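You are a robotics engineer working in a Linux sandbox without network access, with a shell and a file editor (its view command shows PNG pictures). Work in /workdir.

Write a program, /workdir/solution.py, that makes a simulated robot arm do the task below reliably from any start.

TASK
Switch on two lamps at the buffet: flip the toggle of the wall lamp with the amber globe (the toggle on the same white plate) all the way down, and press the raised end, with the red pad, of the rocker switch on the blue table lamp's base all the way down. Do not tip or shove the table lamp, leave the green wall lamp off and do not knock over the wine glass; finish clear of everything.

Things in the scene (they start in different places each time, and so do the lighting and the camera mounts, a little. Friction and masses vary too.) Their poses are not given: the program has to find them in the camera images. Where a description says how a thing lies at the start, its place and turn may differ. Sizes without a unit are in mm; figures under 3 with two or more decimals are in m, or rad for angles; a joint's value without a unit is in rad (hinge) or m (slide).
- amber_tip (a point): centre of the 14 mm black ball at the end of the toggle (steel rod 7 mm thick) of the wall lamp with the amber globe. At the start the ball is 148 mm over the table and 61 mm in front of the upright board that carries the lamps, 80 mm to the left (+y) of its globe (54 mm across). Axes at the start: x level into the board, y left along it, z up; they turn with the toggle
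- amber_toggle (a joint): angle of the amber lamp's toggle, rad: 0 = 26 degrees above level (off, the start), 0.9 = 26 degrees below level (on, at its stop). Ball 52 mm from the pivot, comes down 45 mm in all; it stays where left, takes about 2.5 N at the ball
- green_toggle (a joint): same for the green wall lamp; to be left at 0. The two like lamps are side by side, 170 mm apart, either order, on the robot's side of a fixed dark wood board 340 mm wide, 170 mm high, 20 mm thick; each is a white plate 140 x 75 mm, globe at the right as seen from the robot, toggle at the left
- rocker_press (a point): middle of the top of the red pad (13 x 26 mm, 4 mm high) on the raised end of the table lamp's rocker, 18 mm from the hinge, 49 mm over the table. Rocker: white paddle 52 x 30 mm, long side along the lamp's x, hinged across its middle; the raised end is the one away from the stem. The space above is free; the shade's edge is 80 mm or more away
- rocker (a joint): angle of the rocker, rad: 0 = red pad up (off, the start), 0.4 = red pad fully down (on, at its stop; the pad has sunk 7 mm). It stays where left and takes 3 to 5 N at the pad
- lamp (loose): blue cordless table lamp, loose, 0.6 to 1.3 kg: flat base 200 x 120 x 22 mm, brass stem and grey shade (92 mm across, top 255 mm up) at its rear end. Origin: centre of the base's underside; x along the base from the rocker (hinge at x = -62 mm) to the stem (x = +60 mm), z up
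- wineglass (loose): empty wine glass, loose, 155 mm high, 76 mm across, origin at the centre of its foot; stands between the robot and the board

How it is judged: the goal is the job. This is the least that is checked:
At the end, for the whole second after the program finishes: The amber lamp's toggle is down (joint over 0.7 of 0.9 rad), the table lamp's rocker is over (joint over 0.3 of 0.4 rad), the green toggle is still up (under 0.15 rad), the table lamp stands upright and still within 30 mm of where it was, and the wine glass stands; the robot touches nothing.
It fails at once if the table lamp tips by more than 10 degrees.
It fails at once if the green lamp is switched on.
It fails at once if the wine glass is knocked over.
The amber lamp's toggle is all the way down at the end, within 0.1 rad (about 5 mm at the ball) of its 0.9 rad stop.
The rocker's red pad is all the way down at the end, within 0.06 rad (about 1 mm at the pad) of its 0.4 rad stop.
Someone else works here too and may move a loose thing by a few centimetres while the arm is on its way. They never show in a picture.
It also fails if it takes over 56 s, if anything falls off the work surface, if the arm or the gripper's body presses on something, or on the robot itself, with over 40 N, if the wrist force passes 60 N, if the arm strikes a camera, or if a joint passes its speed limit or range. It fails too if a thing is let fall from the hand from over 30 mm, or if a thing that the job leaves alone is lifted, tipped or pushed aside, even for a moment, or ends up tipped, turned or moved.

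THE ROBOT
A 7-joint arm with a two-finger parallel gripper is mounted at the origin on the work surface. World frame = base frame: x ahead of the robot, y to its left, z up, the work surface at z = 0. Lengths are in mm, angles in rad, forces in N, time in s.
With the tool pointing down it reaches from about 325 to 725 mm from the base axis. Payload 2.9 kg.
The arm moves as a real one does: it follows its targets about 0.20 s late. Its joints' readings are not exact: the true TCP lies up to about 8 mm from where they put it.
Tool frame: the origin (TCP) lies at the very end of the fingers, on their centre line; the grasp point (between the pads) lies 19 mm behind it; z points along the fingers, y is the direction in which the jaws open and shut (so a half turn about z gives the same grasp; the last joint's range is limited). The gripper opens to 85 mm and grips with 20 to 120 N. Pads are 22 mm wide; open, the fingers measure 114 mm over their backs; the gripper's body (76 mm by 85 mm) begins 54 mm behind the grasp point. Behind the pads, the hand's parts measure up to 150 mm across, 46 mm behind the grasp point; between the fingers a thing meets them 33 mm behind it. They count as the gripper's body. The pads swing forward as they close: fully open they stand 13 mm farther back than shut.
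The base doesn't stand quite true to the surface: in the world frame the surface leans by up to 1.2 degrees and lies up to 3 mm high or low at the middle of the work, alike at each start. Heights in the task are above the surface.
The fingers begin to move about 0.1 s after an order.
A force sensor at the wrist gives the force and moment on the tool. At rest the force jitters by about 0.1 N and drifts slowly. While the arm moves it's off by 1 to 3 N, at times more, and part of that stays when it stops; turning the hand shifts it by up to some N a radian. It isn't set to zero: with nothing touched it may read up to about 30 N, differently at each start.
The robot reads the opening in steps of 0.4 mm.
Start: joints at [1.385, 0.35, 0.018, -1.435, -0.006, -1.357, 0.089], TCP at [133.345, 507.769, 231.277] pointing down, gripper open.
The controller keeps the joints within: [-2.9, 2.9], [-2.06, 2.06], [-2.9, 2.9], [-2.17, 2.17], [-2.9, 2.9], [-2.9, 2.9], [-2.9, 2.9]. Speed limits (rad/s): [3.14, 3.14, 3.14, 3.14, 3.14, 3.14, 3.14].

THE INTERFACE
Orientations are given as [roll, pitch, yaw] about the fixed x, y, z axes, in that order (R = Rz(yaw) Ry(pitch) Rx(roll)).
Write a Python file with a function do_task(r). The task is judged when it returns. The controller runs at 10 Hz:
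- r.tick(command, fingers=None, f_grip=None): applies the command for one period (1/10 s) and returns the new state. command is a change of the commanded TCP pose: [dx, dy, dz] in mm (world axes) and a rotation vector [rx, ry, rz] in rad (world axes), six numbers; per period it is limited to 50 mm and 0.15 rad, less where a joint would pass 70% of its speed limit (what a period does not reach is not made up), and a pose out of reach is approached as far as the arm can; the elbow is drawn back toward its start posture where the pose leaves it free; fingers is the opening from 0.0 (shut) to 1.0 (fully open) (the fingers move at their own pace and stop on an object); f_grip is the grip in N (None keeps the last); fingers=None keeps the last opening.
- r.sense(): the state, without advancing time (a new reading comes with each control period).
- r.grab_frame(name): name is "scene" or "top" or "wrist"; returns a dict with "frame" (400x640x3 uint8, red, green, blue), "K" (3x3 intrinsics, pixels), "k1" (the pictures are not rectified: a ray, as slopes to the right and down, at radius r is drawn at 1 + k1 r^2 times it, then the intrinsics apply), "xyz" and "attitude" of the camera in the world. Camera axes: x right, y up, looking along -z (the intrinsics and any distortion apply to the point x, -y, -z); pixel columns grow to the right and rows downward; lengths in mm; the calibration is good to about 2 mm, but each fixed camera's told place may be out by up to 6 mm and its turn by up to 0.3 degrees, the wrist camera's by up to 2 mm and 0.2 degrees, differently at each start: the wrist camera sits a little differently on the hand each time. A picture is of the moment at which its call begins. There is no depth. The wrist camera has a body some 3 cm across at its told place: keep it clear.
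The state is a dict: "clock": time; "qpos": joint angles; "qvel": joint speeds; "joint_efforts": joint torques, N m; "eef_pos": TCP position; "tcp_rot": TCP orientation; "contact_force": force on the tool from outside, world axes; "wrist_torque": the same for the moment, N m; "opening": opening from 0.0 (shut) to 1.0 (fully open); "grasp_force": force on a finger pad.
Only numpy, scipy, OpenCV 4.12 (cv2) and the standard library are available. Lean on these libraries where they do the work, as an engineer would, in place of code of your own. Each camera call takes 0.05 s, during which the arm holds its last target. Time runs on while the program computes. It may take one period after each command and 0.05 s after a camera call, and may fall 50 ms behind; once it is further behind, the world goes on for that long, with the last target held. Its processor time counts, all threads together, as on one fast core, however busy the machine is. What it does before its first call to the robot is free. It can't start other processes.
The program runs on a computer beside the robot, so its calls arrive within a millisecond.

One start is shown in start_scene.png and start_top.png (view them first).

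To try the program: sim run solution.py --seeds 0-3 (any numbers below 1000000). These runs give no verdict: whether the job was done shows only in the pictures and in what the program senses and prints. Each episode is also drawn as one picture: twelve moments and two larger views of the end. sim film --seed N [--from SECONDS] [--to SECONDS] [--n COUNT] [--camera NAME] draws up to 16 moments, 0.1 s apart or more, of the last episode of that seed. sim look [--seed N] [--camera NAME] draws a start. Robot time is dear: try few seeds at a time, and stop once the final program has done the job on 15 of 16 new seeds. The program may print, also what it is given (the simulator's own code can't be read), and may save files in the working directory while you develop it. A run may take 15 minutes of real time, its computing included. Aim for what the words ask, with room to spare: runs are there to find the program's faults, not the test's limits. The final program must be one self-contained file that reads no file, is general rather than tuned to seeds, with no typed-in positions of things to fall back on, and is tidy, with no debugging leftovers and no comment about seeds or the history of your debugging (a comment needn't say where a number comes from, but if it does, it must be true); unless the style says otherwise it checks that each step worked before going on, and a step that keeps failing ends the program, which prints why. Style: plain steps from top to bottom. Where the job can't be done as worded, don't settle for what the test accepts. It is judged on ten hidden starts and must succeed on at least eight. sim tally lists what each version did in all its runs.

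View /workdir/start_scene.png

View /workdir/start_top.png

```bash
cd /workdir; ls -la; sim --help; sim run --help; sim look --help; sim film --help; nproc; python3 -V
```

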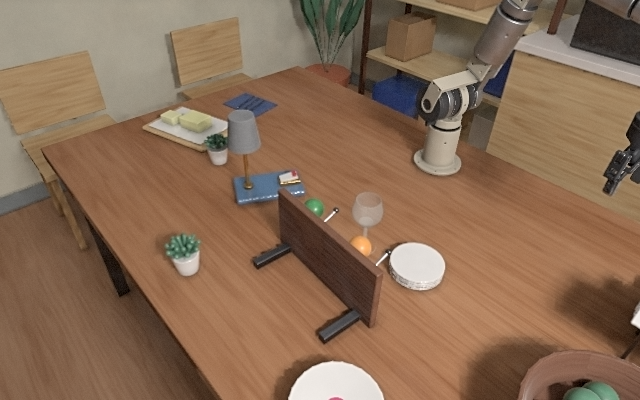

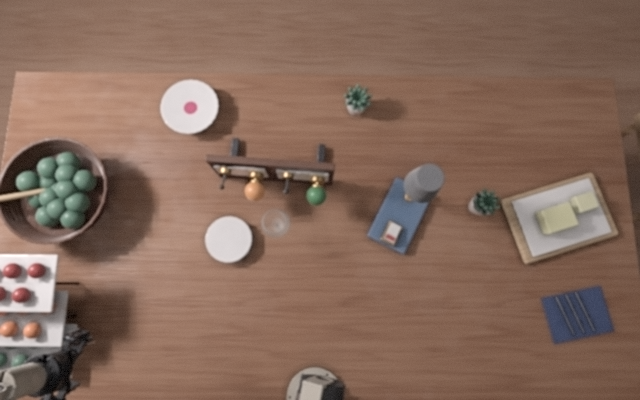

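```text
total 680
drwxr-xr-x  3 agent agent   4096 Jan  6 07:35 .
drwxr-xr-x 23 root  root    4096 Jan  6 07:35 ..
drwxr-xr-x  2 agent agent   4096 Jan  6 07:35 pics
-rw-r--r--  1 agent agent 361089 Jan  1  1970 start_scene.png
-rw-r--r--  1 agent agent 318385 Jan  1  1970 start_top.png
usage: sim [-h] {run,look,film,tally} ...

positional arguments:
  {run,look,film,tally}

options:
  -h, --help            show this help message and exit
usage: sim run [-h] [--seeds SEEDS] [--film] program

positional arguments:
  program

options:
  -h, --help     show this help message and exit
  --seeds SEEDS
  --film
usage: sim look [-h] [--seed SEED] [--camera CAMERA]

options:
  -h, --help       show this help message and exit
  --seed SEED
  --camera CAMERA
usage: sim film [-h] [--seed SEED] [--from START] [--to STOP] [--n N]
                [--camera CAMERA]

options:
  -h, --help       show this help message and exit
  --seed SEED
  --from START
  --to STOP
  --n N
  --camera CAMERA
4
Python 3.13.15
```

```bash
cd /workdir; for s in 0 1 2 3 4 5 6 7; do sim look --seed $s --camera top; done; sim look --seed 0 --camera wrist; sim look --seed 1; ls pics; sim tally
```

```text
picture: /workdir/pics/look_1.png
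picture: /workdir/pics/look_2.png
picture: /workdir/pics/look_3.png
picture: /workdir/pics/look_4.png
picture: /workdir/pics/look_5.png
picture: /workdir/pics/look_6.png
picture: /workdir/pics/look_7.png
picture: /workdir/pics/look_8.png
picture: /workdir/pics/look_9.png
picture: /workdir/pics/look_10.png
look_1.png
look_10.png
look_2.png
look_3.png
look_4.png
look_5.png
look_6.png
look_7.png
look_8.png
look_9.png
no runs yet
```

```bash
cd /workdir; python3 -c "
import cv2,numpy as np
im=[cv2.imread(f'pics/look_{i}.png') for i in range(1,11)]
print([i.shape for i in im])
cv2.imwrite('m.png',np.vstack([np.hstack(im[i:i+2]) for i in range(0,10,2)]))"
```

View /workdir/m.png

```text
[(400, 640, 3), (400, 640, 3), (400, 640, 3), (400, 640, 3), (400, 640, 3), (400, 640, 3), (400, 640, 3), (400, 640, 3), (400, 640, 3), (400, 640, 3)]
```

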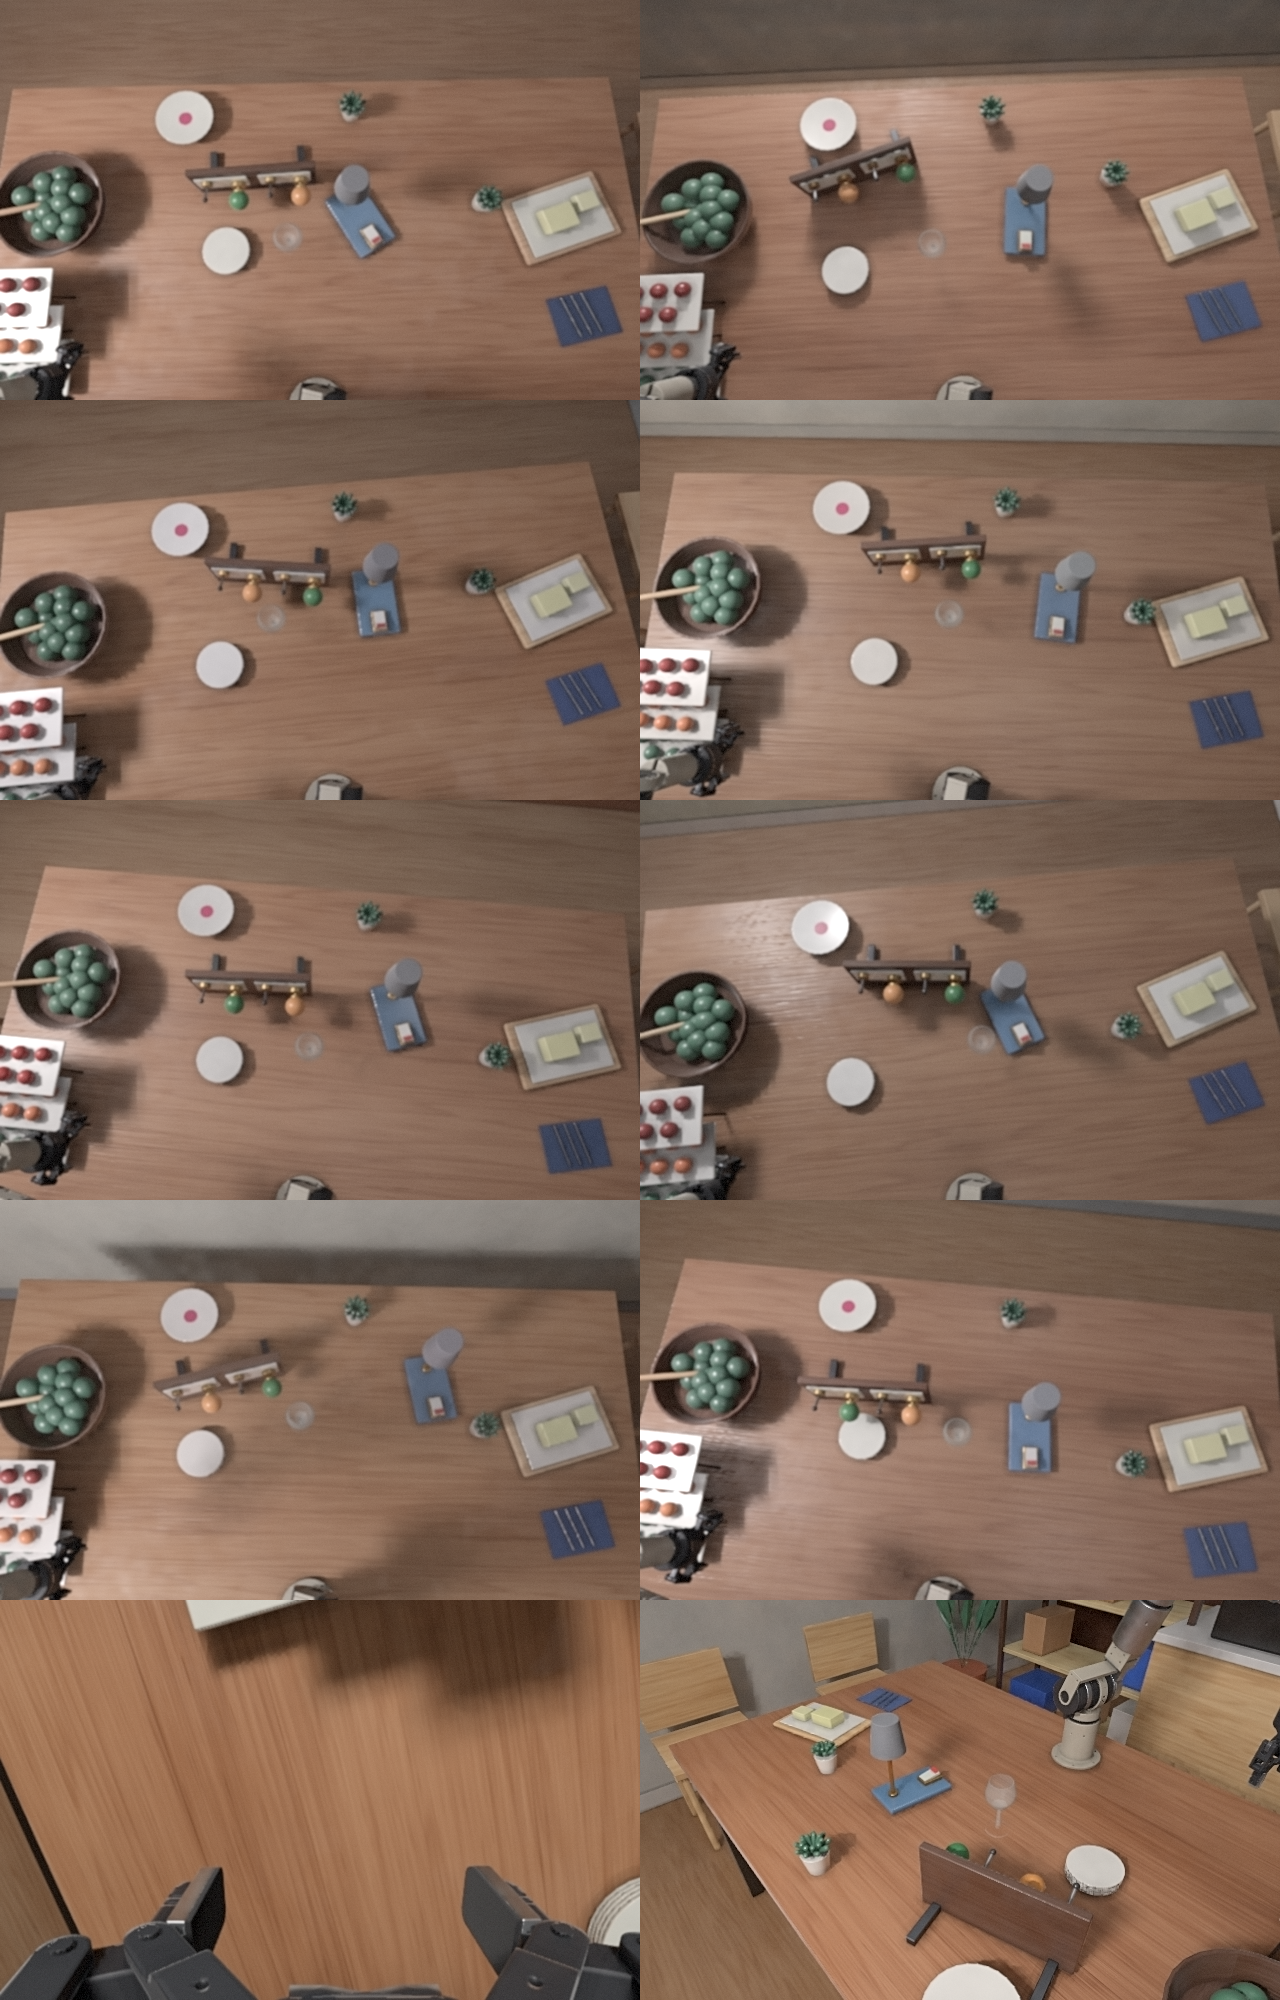

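```bash
cd /workdir; mkdir -p dev; cat > dev/p0.py <<'E'
import numpy as np, pickle
def do_task(r):
    np.set_printoptions(precision=3,suppress=True)
    print(r.sense())
    for n in ("top","scene","wrist"):
        f=r.grab_frame(n); print(n,{k:v for k,v in f.items() if k!='frame'})
    for i in range(10):
        s=r.tick([0,0,15,0,0,0],fingers=0.0)
        print(s['clock'],s['eef_pos'],s['opening'],s['contact_force'])
E
sim run dev/p0.py --seeds 0
```

```text
seed 0: ran (2.45 s)
  peaks (forces smoothed over 0.04 s; joint_speed as a share of its limit): {'wrist_N': 0.87, 'joint_speed': 0.14}
  printed:
    {'clock': 0.0, 'qpos': array([ 1.381,  0.35 ,  0.022, -1.435, -0.001, -1.358,  0.09 ]), 'qvel': array([-0.009, -0.001, -0.005,  0.001,  0.   ,  0.003,  0.   ]), 'joint_efforts': array([  0.233, -34.942,  -0.952,  17.298,  -1.122,  -0.026,   0.022]), 'eef_pos': array([131.83 , 507.927, 230.773]), 'tcp_rot': array([-3.135,  0.002,  1.312]), 'contact_force': array([  5.451,  10.648, -17.846]), 'wrist_torque': array([ 0.269, -0.339, -0.122]), 'grasp_force': 0.0, 'opening': 0.9988875878220139}
    top {'K': array([[424.004,   0.   , 319.892],
           [  0.   , 424.004, 204.831],
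           [  0.   ,   0.   ,   1.   ]]), 'k1': -0.009379695161212344, 'xyz': array([ 268.079,   -6.292, 1218.982]), 'attitude': array([ 0.233, -0.004, -1.595])}
    scene {'K': array([[431.837,   0.   , 315.807],
           [  0.   , 431.837, 202.207],
           [  0.   ,   0.   ,   1.   ]]), 'k1': -0.01351027662494478, 'xyz': array([1053.479,  633.202,  795.96 ]), 'attitude': array([0.873, 0.004, 2.437])}
    wrist {'K': array([[401.29 ,   0.   , 318.   ],
           [  0.   , 401.29 , 200.135],
           [  0.   ,   0.   ,   1.   ]]), 'k1': -0.04541888987506464, 'xyz': array([140.792, 575.925, 373.687]), 'attitude': array([-0.273,  0.006, -0.258])}
    0.25 [131.891 508.22  231.407] 0.9988875878220139 [  5.634  10.956 -18.707]
    0.35 [131.981 508.149 238.186] 0.8586182669789227 [  5.233  12.145 -17.749]
    0.45 [133.012 508.127 250.467] 0.6928454332552693 [  5.921  10.851 -17.327]
    0.55 [132.828 508.33  264.409] 0.5143208430913349 [  5.32  11.05 -19.12]
    0.65 [132.635 508.452 278.977] 0.3315456674473068 [  5.109  11.739 -17.862]
    0.75 [132.554 508.493 293.834] 0.14451990632318498 [  4.025   9.841 -17.255]
    0.85 [132.515 508.51  308.788] 0.004250585480093676 [  5.607   9.689 -17.767]
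    0.95 [132.508 508.518 323.806] 0.0 [  4.975   9.866 -18.573]
    1.05 [132.457 508.446 339.029] 0.0 [  5.394  10.873 -17.71 ]
    1.15 [132.418 508.191 355.092] 0.0 [  6.014  10.837 -18.057]
seed 0 drawn, picture: /workdir/pics/film_1_0.png
1 run
```

```bash
cd /workdir; for s in $(seq 8 43); do sim look --seed $s --camera top; done >/dev/null; python3 -c "
import cv2,numpy as np
im=[cv2.imread(f'pics/look_{i}.png')[90:300,130:510].copy() for i in range(11,47)]
for k,i in enumerate(im): cv2.putText(i,str(k+8),(5,200),0,.6,(255,255,255),2)
cv2.imwrite('m.png',np.vstack([np.hstack(im[i:i+4]) for i in range(0,36,4)]))"
```

View /workdir/m.png

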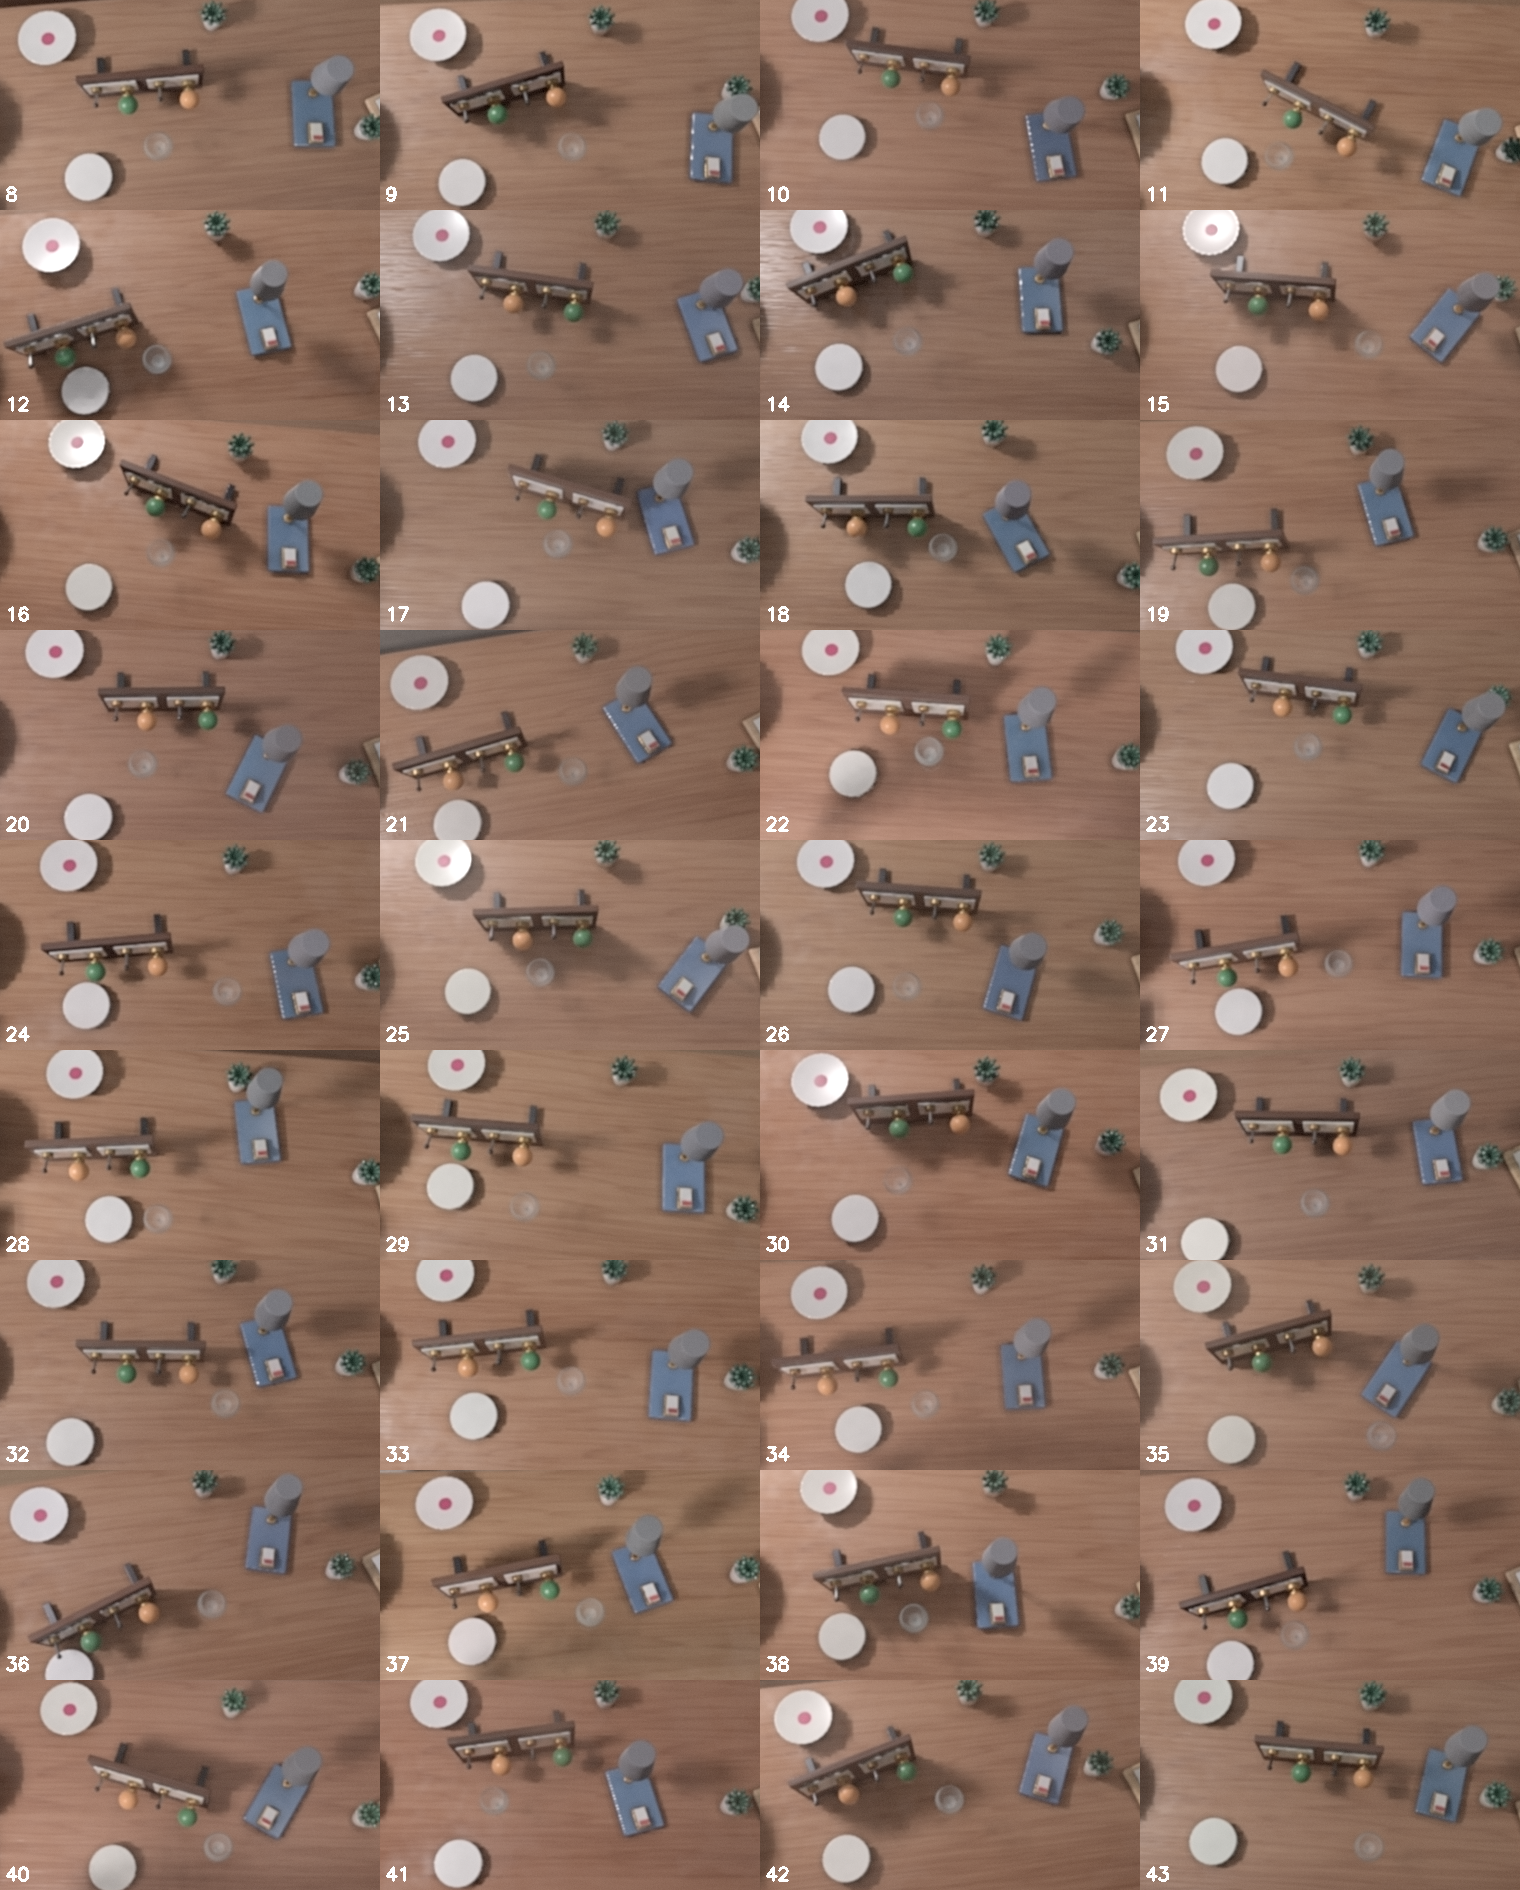

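```bash
cd /workdir; cat > dev/base.py <<'E'
import numpy as np, cv2
from scipy.spatial.transform import Rotation as Rot
FLIP=np.array([1.,-1,-1])
def rays(f,uv):
    K=f['K']; uv=np.atleast_2d(uv).astype(float)
    d=(uv-K[:2,2])/np.diag(K)[:2]; s=d.copy()
    for _ in range(5): s=d/(1+f['k1']*(s**2).sum(1,keepdims=True))
    return Rot.from_euler('xyz',f['attitude']).apply(np.c_[s,np.ones(len(s))]*FLIP)
def on_plane(f,uv,z):
    d=rays(f,uv); return f['xyz']+d*((z-f['xyz'][2])/d[:,2:])
def project(f,p):
    c=Rot.from_euler('xyz',f['attitude']).inv().apply(np.atleast_2d(p)-f['xyz'])*FLIP
    s=c[:,:2]/c[:,2:]; s=s*(1+f['k1']*(s**2).sum(1,keepdims=True))
    return s*np.diag(f['K'])[:2]+f['K'][:2,2]
def blobs(m,amin):
    n,l,st,c=cv2.connectedComponentsWithStats(m.astype(np.uint8))
    return [(st[i,4],c[i],l==i) for i in range(1,n) if st[i,4]>=amin]
def down(yaw): return Rot.from_euler('xyz',[np.pi,0,yaw])
def move(r,p,yaw,v=25):
    for it in range(3):
        s=r.sense(); dp=p-s['eef_pos']; dr=(down(yaw)*Rot.from_euler('xyz',s['tcp_rot']).inv()).as_rotvec()
        if np.linalg.norm(dp)<1 and np.linalg.norm(dr)<.01: break
        n=int(max(2,np.ceil(1.57*max(np.linalg.norm(dp)/v,np.linalg.norm(dr)/.13))))
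        for w in np.diff(.5-.5*np.cos(np.linspace(0,np.pi,n+1))): r.tick(np.r_[dp,dr]*w,fingers=0.)
        for _ in range(4): s=r.tick(np.zeros(6))
        print(' move',it,round(s['clock'],1),s['eef_pos']-p,s['qpos'])
E
cat dev/base.py > dev/p1.py; cat >> dev/p1.py <<'E'
import pickle,time
def do_task(r):
    np.set_printoptions(precision=2,suppress=True)
    log=[]
    def g(n):
        f=r.grab_frame(n); f['state']=r.sense(); f['name']=n; log.append(f); return f
    t=g('top'); g('scene')
    h=cv2.cvtColor(t['frame'],cv2.COLOR_RGB2HSV).astype(int);H,S,V=h[...,0],h[...,1],h[...,2]
    def pick(m,amin,z):
        o=[(a,on_plane(t,c,z)[0],k) for a,c,k in blobs(m,amin)]
        o=[b for b in o if 330<b[1][0]<750 and abs(b[1][1])<450]
        return max(o,key=lambda b:b[0])
    am=pick((H>8)&(H<22)&(S>125)&(V>165),60,125)[1]
    gr=pick((H>45)&(H<75)&(S>110),60,125)[1]
    _,b,k=pick((H>95)&(H<120)&(S>70),500,22)
    print(am,gr,b)
    u=gr-am; u/=np.linalg.norm(u); u*=np.sign(u[1]); yaw=np.arctan2(-u[0],u[1]); fw=np.array([np.cos(yaw),np.sin(yaw),0])
    ball=am+80*u; ball[2]=0
    s=r.sense(); move(r,s['eef_pos']+[0,0,80],s['tcp_rot'][2])
    move(r,ball-68*fw+[0,0,300],yaw,35); g('wrist')
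    move(r,ball-68*fw+[0,0,220],yaw); g('wrist')
    move(r,ball+[0,0,200],yaw); g('wrist'); g('top')
    move(r,ball+[0,0,300],yaw)
    b[2]=0
    move(r,b+[-130,0,300],0,35); g('wrist')
    move(r,b+[-70,68,300],-np.pi/2,35); g('wrist')
    move(r,b+[-70,0,200],-np.pi/2,35); g('wrist');g('top')
    pickle.dump(log,open(f'dev/log_{int(am[0])}.pk','wb'))
E
sim run dev/p1.py --seeds 5,12 || sim run dev/p1.py --seeds 5; ls dev
```

```text
seed 5: stopped at 0.10 s: the program stopped with an error, or used up its computing time (0.1 s)
  peaks (forces smoothed over 0.04 s; joint_speed as a share of its limit): {'wrist_N': 0.21, 'joint_speed': 0.0}
  printed:
    Traceback (most recent call last):
      File "/workdir/dev/p1.py", line 39, in do_task
        am=pick((H>8)&(H<22)&(S>125)&(V>165),60,125)[1]
           ~~~~^^^^^^^^^^^^^^^^^^^^^^^^^^^^^^^^^^^^^
      File "/workdir/dev/p1.py", line 38, in pick
        return max(o,key=lambda b:b[0])
    ValueError: max() iterable argument is empty
seed 12: stopped at 0.10 s: the program stopped with an error, or used up its computing time (0.1 s)
  peaks (forces smoothed over 0.04 s; joint_speed as a share of its limit): {'wrist_N': 0.21, 'joint_speed': 0.0}
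  printed:
    Traceback (most recent call last):
      File "/workdir/dev/p1.py", line 39, in do_task
        am=pick((H>8)&(H<22)&(S>125)&(V>165),60,125)[1]
           ~~~~^^^^^^^^^^^^^^^^^^^^^^^^^^^^^^^^^^^^^
      File "/workdir/dev/p1.py", line 38, in pick
        return max(o,key=lambda b:b[0])
    ValueError: max() iterable argument is empty
2 run
base.py
p0.py
p1.py
```

```bash
cd /workdir; cat > dev/c.py <<'E'
import cv2,numpy as np
ids=list(range(1,9))+list(range(11,47))
tiles=[]
for i in ids:
    im=cv2.imread(f'pics/look_{i}.png')
    h=cv2.cvtColor(im,cv2.COLOR_BGR2HSV)
    m=((h[...,0]>40)&(h[...,0]<80)&(h[...,1]>100)&(h[...,2]>35)).astype(np.uint8); m[:,:150]=0; m[:,400:]=0; m[:140]=0
    n,l,st,c=cv2.connectedComponentsWithStats(m); k=1+np.argmax(st[1:,4]); g=c[k]
    f=cv2.GaussianBlur(im.astype(np.float32),(0,0),3); rb=f[...,2]-f[...,0]
    yy,xx=np.mgrid[:400,:640]; d=np.hypot(xx-g[0],yy-g[1]); sc=np.where((d>54)&(d<70),rb,0)
    y,x=np.unravel_index(sc.argmax(),sc.shape)
    sc2=np.where(np.hypot(xx-x,yy-y)>14,sc,0)
    print(i,st[k,4],np.median(h[l==k],0),'amber',round(d[y,x]),cv2.blur(h,(7,7))[y,x],int(sc.max()),int(sc2.max()),'table',np.median(h[250:330,250:450].reshape(-1,3),0))
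    tiles.append(cv2.resize(im[y-35:y+25,x-50:x+30],None,fx=3,fy=3,interpolation=cv2.INTER_CUBIC))
cv2.imwrite('m.png',np.vstack([np.hstack(tiles[i:i+6]) for i in range(0,42,6)]))
E
python3 dev/c.py
```

View /workdir/m.png

```text
Traceback (most recent call last):
  File "/workdir/dev/c.py", line 8, in <module>
    n,l,st,c=cv2.connectedComponentsWithStats(m); k=1+np.argmax(st[1:,4]); g=c[k]
                                                      ~~~~~~~~~^^^^^^^^^^
ValueError: attempt to get argmax of an empty sequence
```

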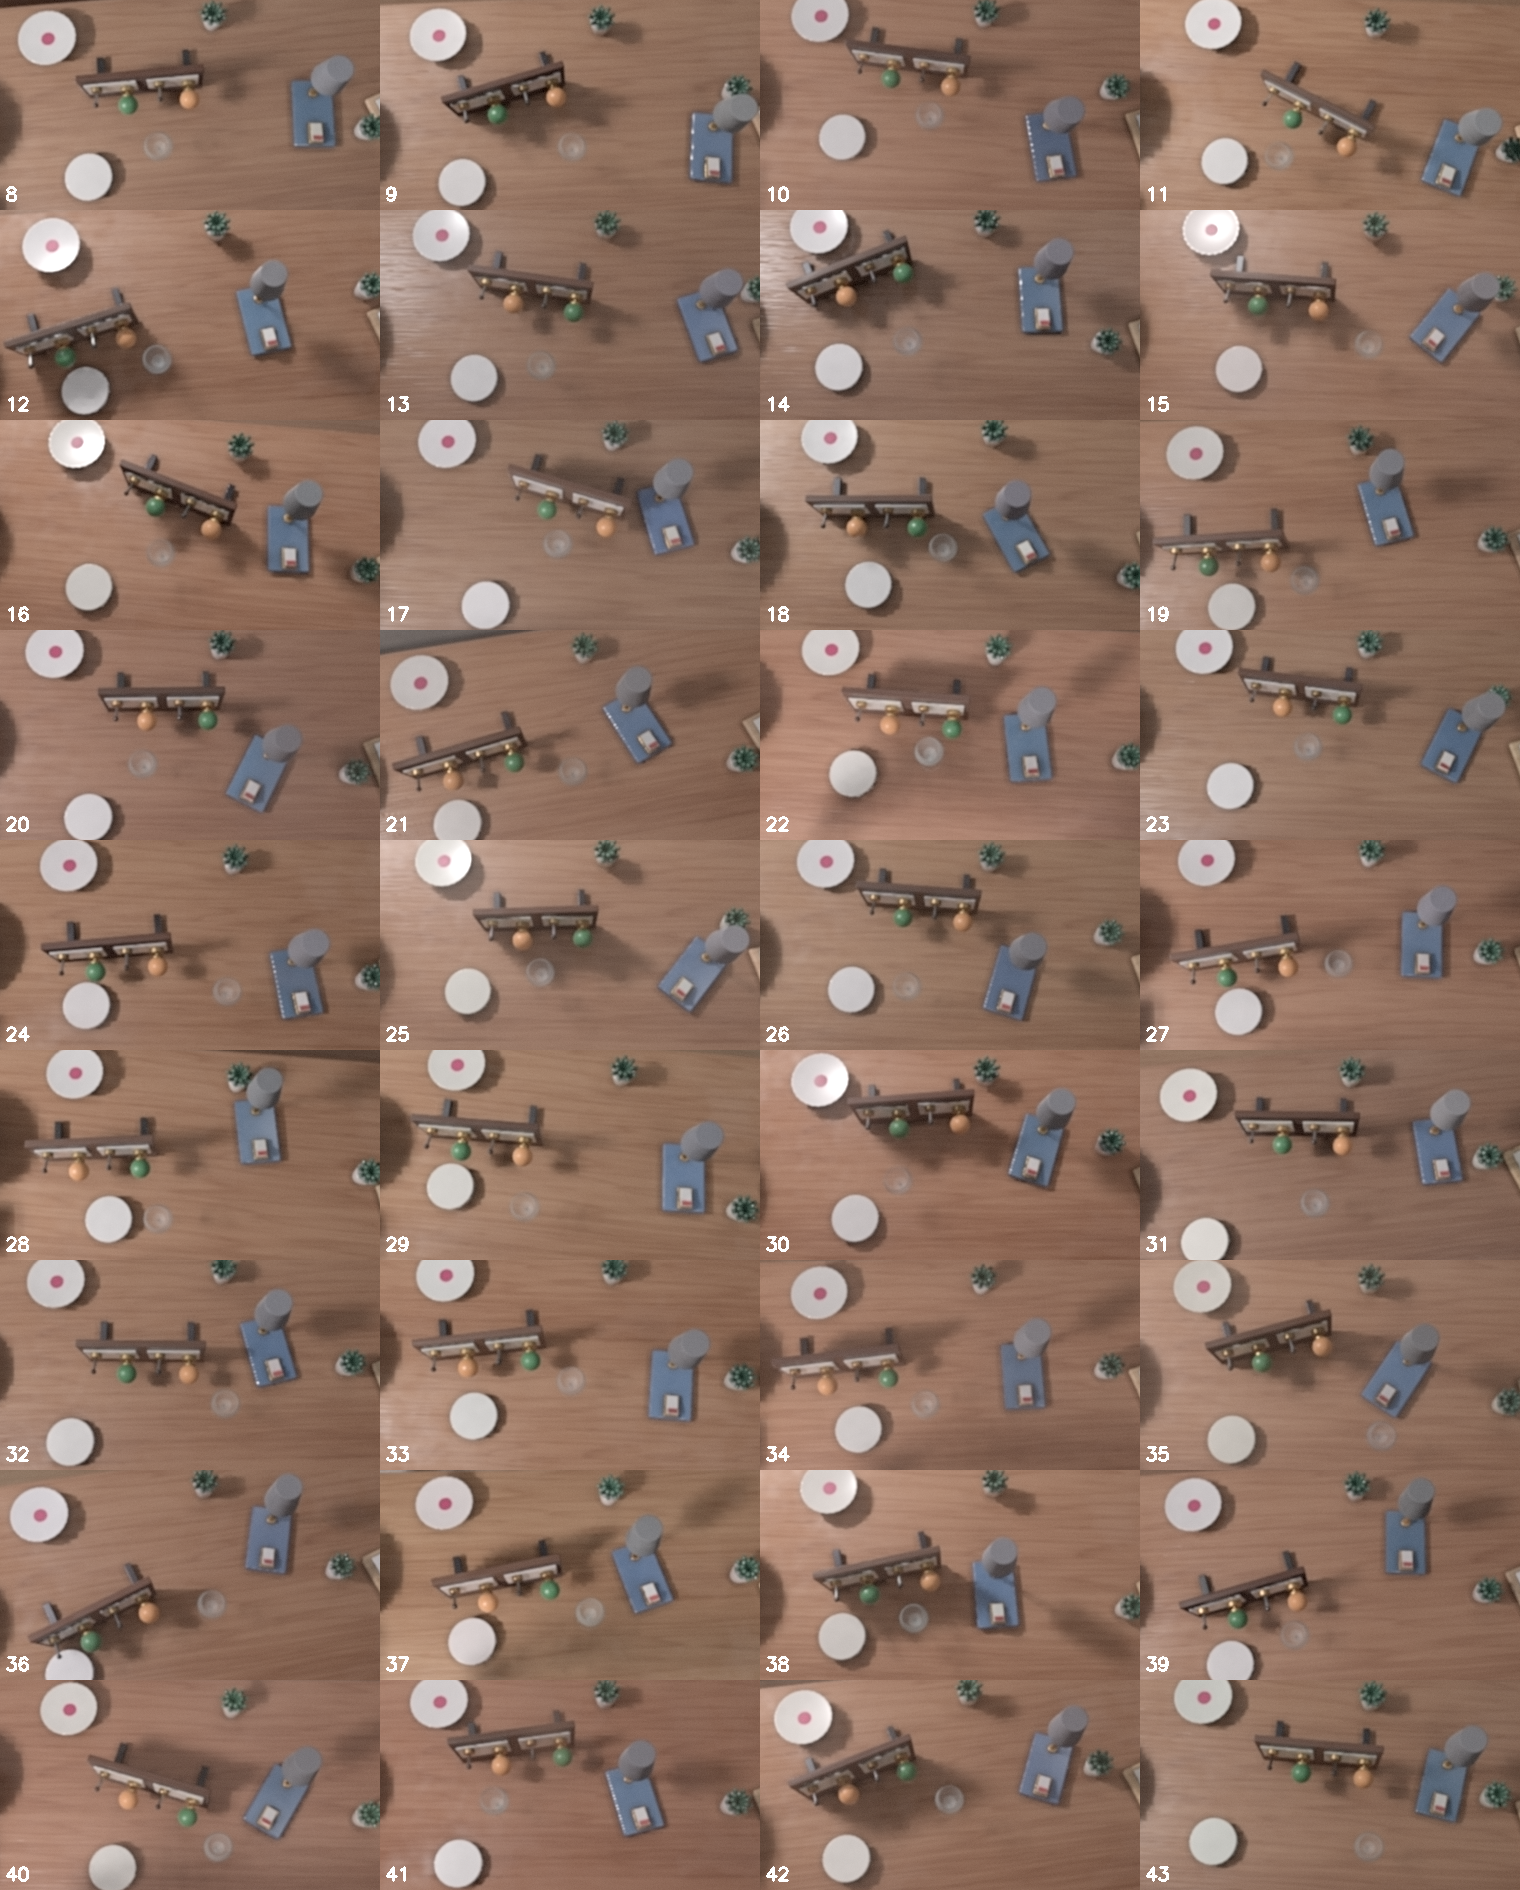

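```bash
cd /workdir; sed -i 's/(h\[...,1\]>100)/(h[...,1]>55)/' dev/c.py; python3 dev/c.py
```

```text
1 178 [ 61.   71.  122.5] amber 60 [ 12 106 216] 87 61 table [ 11.  93. 154.]
2 205 [60. 69. 91.] amber 61 [ 12 109 181] 74 55 table [ 10.  91. 145.]
3 181 [ 61.  70. 111.] amber 64 [ 12 105 210] 83 56 table [ 11.  96. 139.]
4 201 [ 62.  71. 116.] amber 64 [ 13 103 219] 85 57 table [ 11.  80. 147.]
5 166 [ 61.   73.  107.5] amber 58 [ 12 106 201] 80 55 table [ 11.  86. 146.]
6 237 [61. 71. 98.] amber 64 [ 13 104 200] 78 48 table [ 11.  85. 131.]
7 142 [ 56.  62. 115.] amber 66 [ 12 100 219] 83 58 table [ 12.  95. 143.]
8 164 [ 63.  69. 122.] amber 59 [ 12 102 227] 88 58 table [ 10.  82. 147.]
11 172 [ 61.  69. 120.] amber 59 [ 13 107 219] 89 55 table [ 11.  87. 141.]
12 225 [ 60.  72. 106.] amber 59 [ 12 106 204] 82 54 table [ 11.  91. 140.]
13 126 [ 54.5  61.  108. ] amber 57 [ 12 105 195] 77 55 table [ 10.  93. 137.]
14 165 [ 60.  70. 121.] amber 58 [ 13 107 212] 86 60 table [ 12.  95. 148.]
15 228 [61. 71. 86.] amber 63 [ 12 111 176] 72 57 table [ 11.  96. 138.]
16 174 [ 57.  64. 104.] amber 64 [ 12 104 193] 76 48 table [ 10.  87. 130.]
17 209 [ 62.  70. 106.] amber 63 [ 12 107 207] 83 48 table [ 10.  88. 129.]
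18 138 [ 54.  60. 112.] amber 59 [ 12 107 202] 81 53 table [ 10.  90. 144.]
19 183 [ 60.  71. 103.] amber 57 [ 12 107 198] 80 60 table [ 10. 100. 142.]
20 154 [ 58.   61.  121.5] amber 59 [ 12 104 213] 84 51 table [ 11.  81. 135.]
21 219 [ 60.  73. 100.] amber 64 [ 13 104 201] 77 52 table [ 11.  88. 135.]
22 131 [ 52.  60. 103.] amber 59 [ 12 105 191] 76 53 table [ 11.  91. 140.]
23 189 [ 62.  69. 113.] amber 64 [ 12 105 212] 84 55 table [  9.  87. 135.]
24 151 [ 54.  63. 109.] amber 67 [ 12 102 196] 76 54 table [ 10.  89. 142.]
25 201 [ 60.  68. 126.] amber 64 [ 12 105 224] 90 61 table [  9.  87. 162.]
26 212 [ 62.   71.  117.5] amber 62 [ 12 104 213] 85 51 table [ 11.  86. 139.]
27 184 [ 61.  71. 113.] amber 59 [ 12 107 212] 86 59 table [ 11.  96. 142.]
28 159 [ 56.  60. 107.] amber 64 [ 12 102 208] 79 53 table [ 10.  85. 147.]
29 158 [ 57.  64. 112.] amber 57 [ 12 104 198] 78 53 table [ 11.  91. 138.]
30 174 [ 60.   69.  115.5] amber 59 [ 12 106 211] 85 58 table [ 10.  91. 139.]
31 182 [ 62.  71. 120.] amber 65 [ 12 103 223] 87 60 table [ 11.  96. 144.]
32 177 [ 62.  72. 118.] amber 59 [ 13 104 216] 85 61 table [ 11.  95. 146.]
33 152 [ 55.5  61.  100. ] amber 58 [ 12 109 192] 78 60 table [ 10. 101. 143.]
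34 171 [ 60.  70. 118.] amber 57 [ 12 109 217] 88 52 table [ 10.  86. 133.]
35 188 [ 61.   69.5 113. ] amber 59 [ 12 108 206] 84 55 table [ 11.  92. 143.]
36 211 [ 61.  70. 125.] amber 66 [ 12 104 219] 87 61 table [ 11.  94. 153.]
37 82 [ 52.   58.5 113. ] amber 66 [ 12 105 220] 87 61 table [ 10.  94. 131.]
38 138 [ 52.   61.  107.5] amber 60 [ 12 104 193] 76 54 table [ 10.  90. 142.]
39 180 [ 61.  61. 109.] amber 60 [ 12 104 208] 82 55 table [ 10.  97. 135.]
40 211 [ 60.  70. 127.] amber 65 [ 12 103 230] 91 61 table [ 12.  94. 139.]
41 174 [57. 61. 96.] amber 59 [ 12 106 194] 76 60 table [ 10.  98. 145.]
42 192 [ 61.  70. 107.] amber 60 [ 12 111 203] 85 56 table [ 10.  93. 140.]
43 160 [ 58.  62. 125.] amber 64 [ 12 106 223] 90 58 table [  9.  88. 131.]
44 92 [ 48.  59. 115.] amber 66 [ 12 106 213] 85 57 table [  9.  97. 143.]
45 147 [53. 63. 97.] amber 66 [ 12 107 198] 78 57 table [ 10.  98. 138.]
46 205 [ 61.  74. 110.] amber 60 [ 13 109 193] 80 52 table [ 11.  91. 133.]
```

```bash
cd /workdir; python3 - <<'E'
s=open('dev/p1.py').read()
s=s.replace("am=pick((H>8)&(H<22)&(S>125)&(V>165),60,125)[1]","I=cv2.GaussianBlur(t['frame'].astype(np.float32),(0,0),2); am=pick(I[...,0]-I[...,2]>66,40,125)[1]")
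s=s.replace("(H>45)&(H<75)&(S>110),60","(H>45)&(H<70)&(S>50),100").replace("(H>95)&(H<120)&(S>70)","(H>95)&(H<120)&(S>45)")
open('dev/p1.py','w').write(s)
E
sim run dev/p1.py --seeds 5,12; ls dev
```

```text
seed 5: ran (20.7 s)
  peaks (forces smoothed over 0.04 s; joint_speed as a share of its limit): {'wrist_N': 1.91, 'joint_speed': 0.46}
  printed:
    [572.29 167.18 125.  ] [550.29  -0.78 125.  ] [ 488.21 -157.31   22.  ]
     move 0 1.1 [ 1.32 -0.18 -0.15] [ 1.37  0.32  0.04 -1.26 -0.02 -1.55  0.1 ]
     move 1 1.7 [ 0.85 -0.11  0.71] [ 1.37  0.32  0.04 -1.26 -0.02 -1.56  0.1 ]
     move 2 2.3 [-0.5   0.22  0.46] [ 1.37  0.32  0.04 -1.26 -0.01 -1.56  0.1 ]
     move 0 4.8 [-0.44  0.46 -1.01] [ 0.64  0.5  -0.19 -1.06  0.09 -1.59  0.61]
     move 1 5.4 [ 0.69 -0.28  0.41] [ 0.61  0.49 -0.13 -1.07  0.06 -1.59  0.63]
     move 0 6.5 [-0.22 -0.23  1.67] [ 0.59  0.49 -0.08 -1.26  0.04 -1.39  0.64]
     move 1 7.0 [ 0.02  0.03 -2.35] [ 0.57  0.49 -0.05 -1.27  0.02 -1.38  0.65]
     move 2 7.7 [ 0.22  0.14 -0.21] [ 0.56  0.48 -0.03 -1.27  0.01 -1.38  0.66]
     move 0 8.6 [-0.7  -0.03  1.38] [ 0.45  0.62  0.03 -1.1  -0.02 -1.42  0.61]
     move 1 9.2 [ 0.68  0.08 -0.67] [ 0.44  0.63  0.05 -1.1  -0.03 -1.42  0.62]
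     move 0 10.4 [-0.3  -0.15 -1.58] [ 0.42  0.61  0.11 -0.87 -0.06 -1.67  0.63]
     move 1 11.0 [ 0.01 -0.01  1.61] [ 0.41  0.6   0.12 -0.86 -0.07 -1.68  0.64]
     move 2 11.6 [0.48 0.16 1.66] [ 0.41  0.6   0.13 -0.86 -0.07 -1.68  0.64]
     move 0 14.1 [-0.58 -0.25 -1.51] [-0.09  0.05 -0.22 -1.63  0.01 -1.47 -0.31]
     move 1 14.7 [ 0.19 -0.32 -0.41] [-0.12  0.04 -0.19 -1.63  0.01 -1.47 -0.31]
     move 0 17.1 [-0.88  0.19  0.1 ] [-0.03  0.11 -0.09 -1.55  0.01 -1.48  1.46]
     move 0 18.1 [2.65 4.37 1.23] [-0.14  0.22 -0.13 -1.69  0.03 -1.23  1.28]
     move 1 18.7 [-2.63 -5.55 -1.68] [-0.17  0.22 -0.12 -1.7   0.03 -1.22  1.28]
     move 2 19.3 [ 0.9   1.01 -0.08] [-0.17  0.21 -0.1  -1.7   0.02 -1.22  1.29]
seed 12: ran (22.9 s)
  peaks (forces smoothed over 0.04 s; joint_speed as a share of its limit): {'wrist_N': 2.0, 'joint_speed': 0.45}
  printed:
    [501.53 160.64 125.  ] [462.49 321.21 125.  ] [ 547.57 -226.91   22.  ]
     move 0 1.1 [ 1.33 -0.2  -0.18] [ 1.37  0.32  0.04 -1.26 -0.02 -1.55  0.1 ]
     move 1 1.7 [ 0.86 -0.11  0.72] [ 1.37  0.32  0.04 -1.26 -0.02 -1.56  0.1 ]
     move 2 2.3 [-0.5   0.22  0.46] [ 1.37  0.32  0.04 -1.26 -0.01 -1.56  0.1 ]
     move 0 4.6 [-0.64  0.58 -0.91] [ 0.79  0.26 -0.26 -1.4   0.07 -1.49  0.29]
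     move 1 5.2 [1.4  0.02 0.88] [ 0.75  0.25 -0.21 -1.4   0.05 -1.5   0.3 ]
     move 2 5.8 [-0.85 -0.75 -0.44] [ 0.72  0.24 -0.17 -1.42  0.04 -1.5   0.31]
     move 0 6.8 [ 0.04 -0.24  1.72] [ 0.7   0.26 -0.14 -1.59  0.04 -1.29  0.31]
     move 1 7.3 [-0.12  0.4  -2.17] [ 0.68  0.26 -0.12 -1.59  0.03 -1.29  0.32]
     move 2 8.0 [ 0.6   0.22 -0.28] [ 0.67  0.26 -0.1  -1.6   0.03 -1.29  0.32]
     move 0 8.9 [-1.01 -0.79  0.92] [ 0.58  0.41 -0.05 -1.44  0.02 -1.3   0.29]
     move 1 9.5 [ 0.47  0.45 -0.4 ] [ 0.57  0.41 -0.04 -1.43  0.02 -1.3   0.29]
     move 0 10.7 [-0.07 -0.08 -1.15] [ 0.54  0.36  0.01 -1.24 -0.   -1.54  0.3 ]
     move 1 11.3 [0.04 0.03 1.25] [ 0.53  0.36  0.02 -1.24 -0.01 -1.54  0.31]
     move 2 11.9 [0.53 0.28 1.28] [ 0.52  0.36  0.03 -1.24 -0.01 -1.54  0.31]
     move 0 14.5 [-0.26  0.9  -1.68] [-0.23  0.26 -0.23 -1.4   0.06 -1.49 -0.45]
     move 1 15.1 [ 0.77 -1.54  0.8 ] [-0.26  0.25 -0.18 -1.4   0.04 -1.5  -0.44]
     move 2 15.7 [-1.18  0.31 -0.31] [-0.29  0.24 -0.15 -1.41  0.03 -1.5  -0.43]
     move 0 18.1 [-0.31  0.98  0.01] [-0.12  0.31 -0.15 -1.32  0.05 -1.51  1.3 ]
     move 1 18.6 [ 1.41 -1.23 -0.99] [-0.15  0.31 -0.12 -1.32  0.03 -1.51  1.31]
     move 2 19.2 [-1.11  0.23  0.97] [-0.17  0.29 -0.09 -1.34  0.03 -1.51  1.32]
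     move 0 20.3 [-0.01 -0.38  1.63] [-0.3   0.39 -0.09 -1.46  0.03 -1.29  1.18]
     move 1 20.9 [ 0.3   0.61 -2.1 ] [-0.31  0.4  -0.06 -1.46  0.03 -1.29  1.19]
     move 2 21.5 [ 0.17 -0.34 -0.65] [-0.32  0.39 -0.05 -1.47  0.02 -1.29  1.2 ]
seed 5 drawn, picture: /workdir/pics/film_5_5.png
seed 12 drawn, picture: /workdir/pics/film_5_12.png
2 run
base.py
c.py
log_501.pk
log_572.pk
p0.py
p1.py
```

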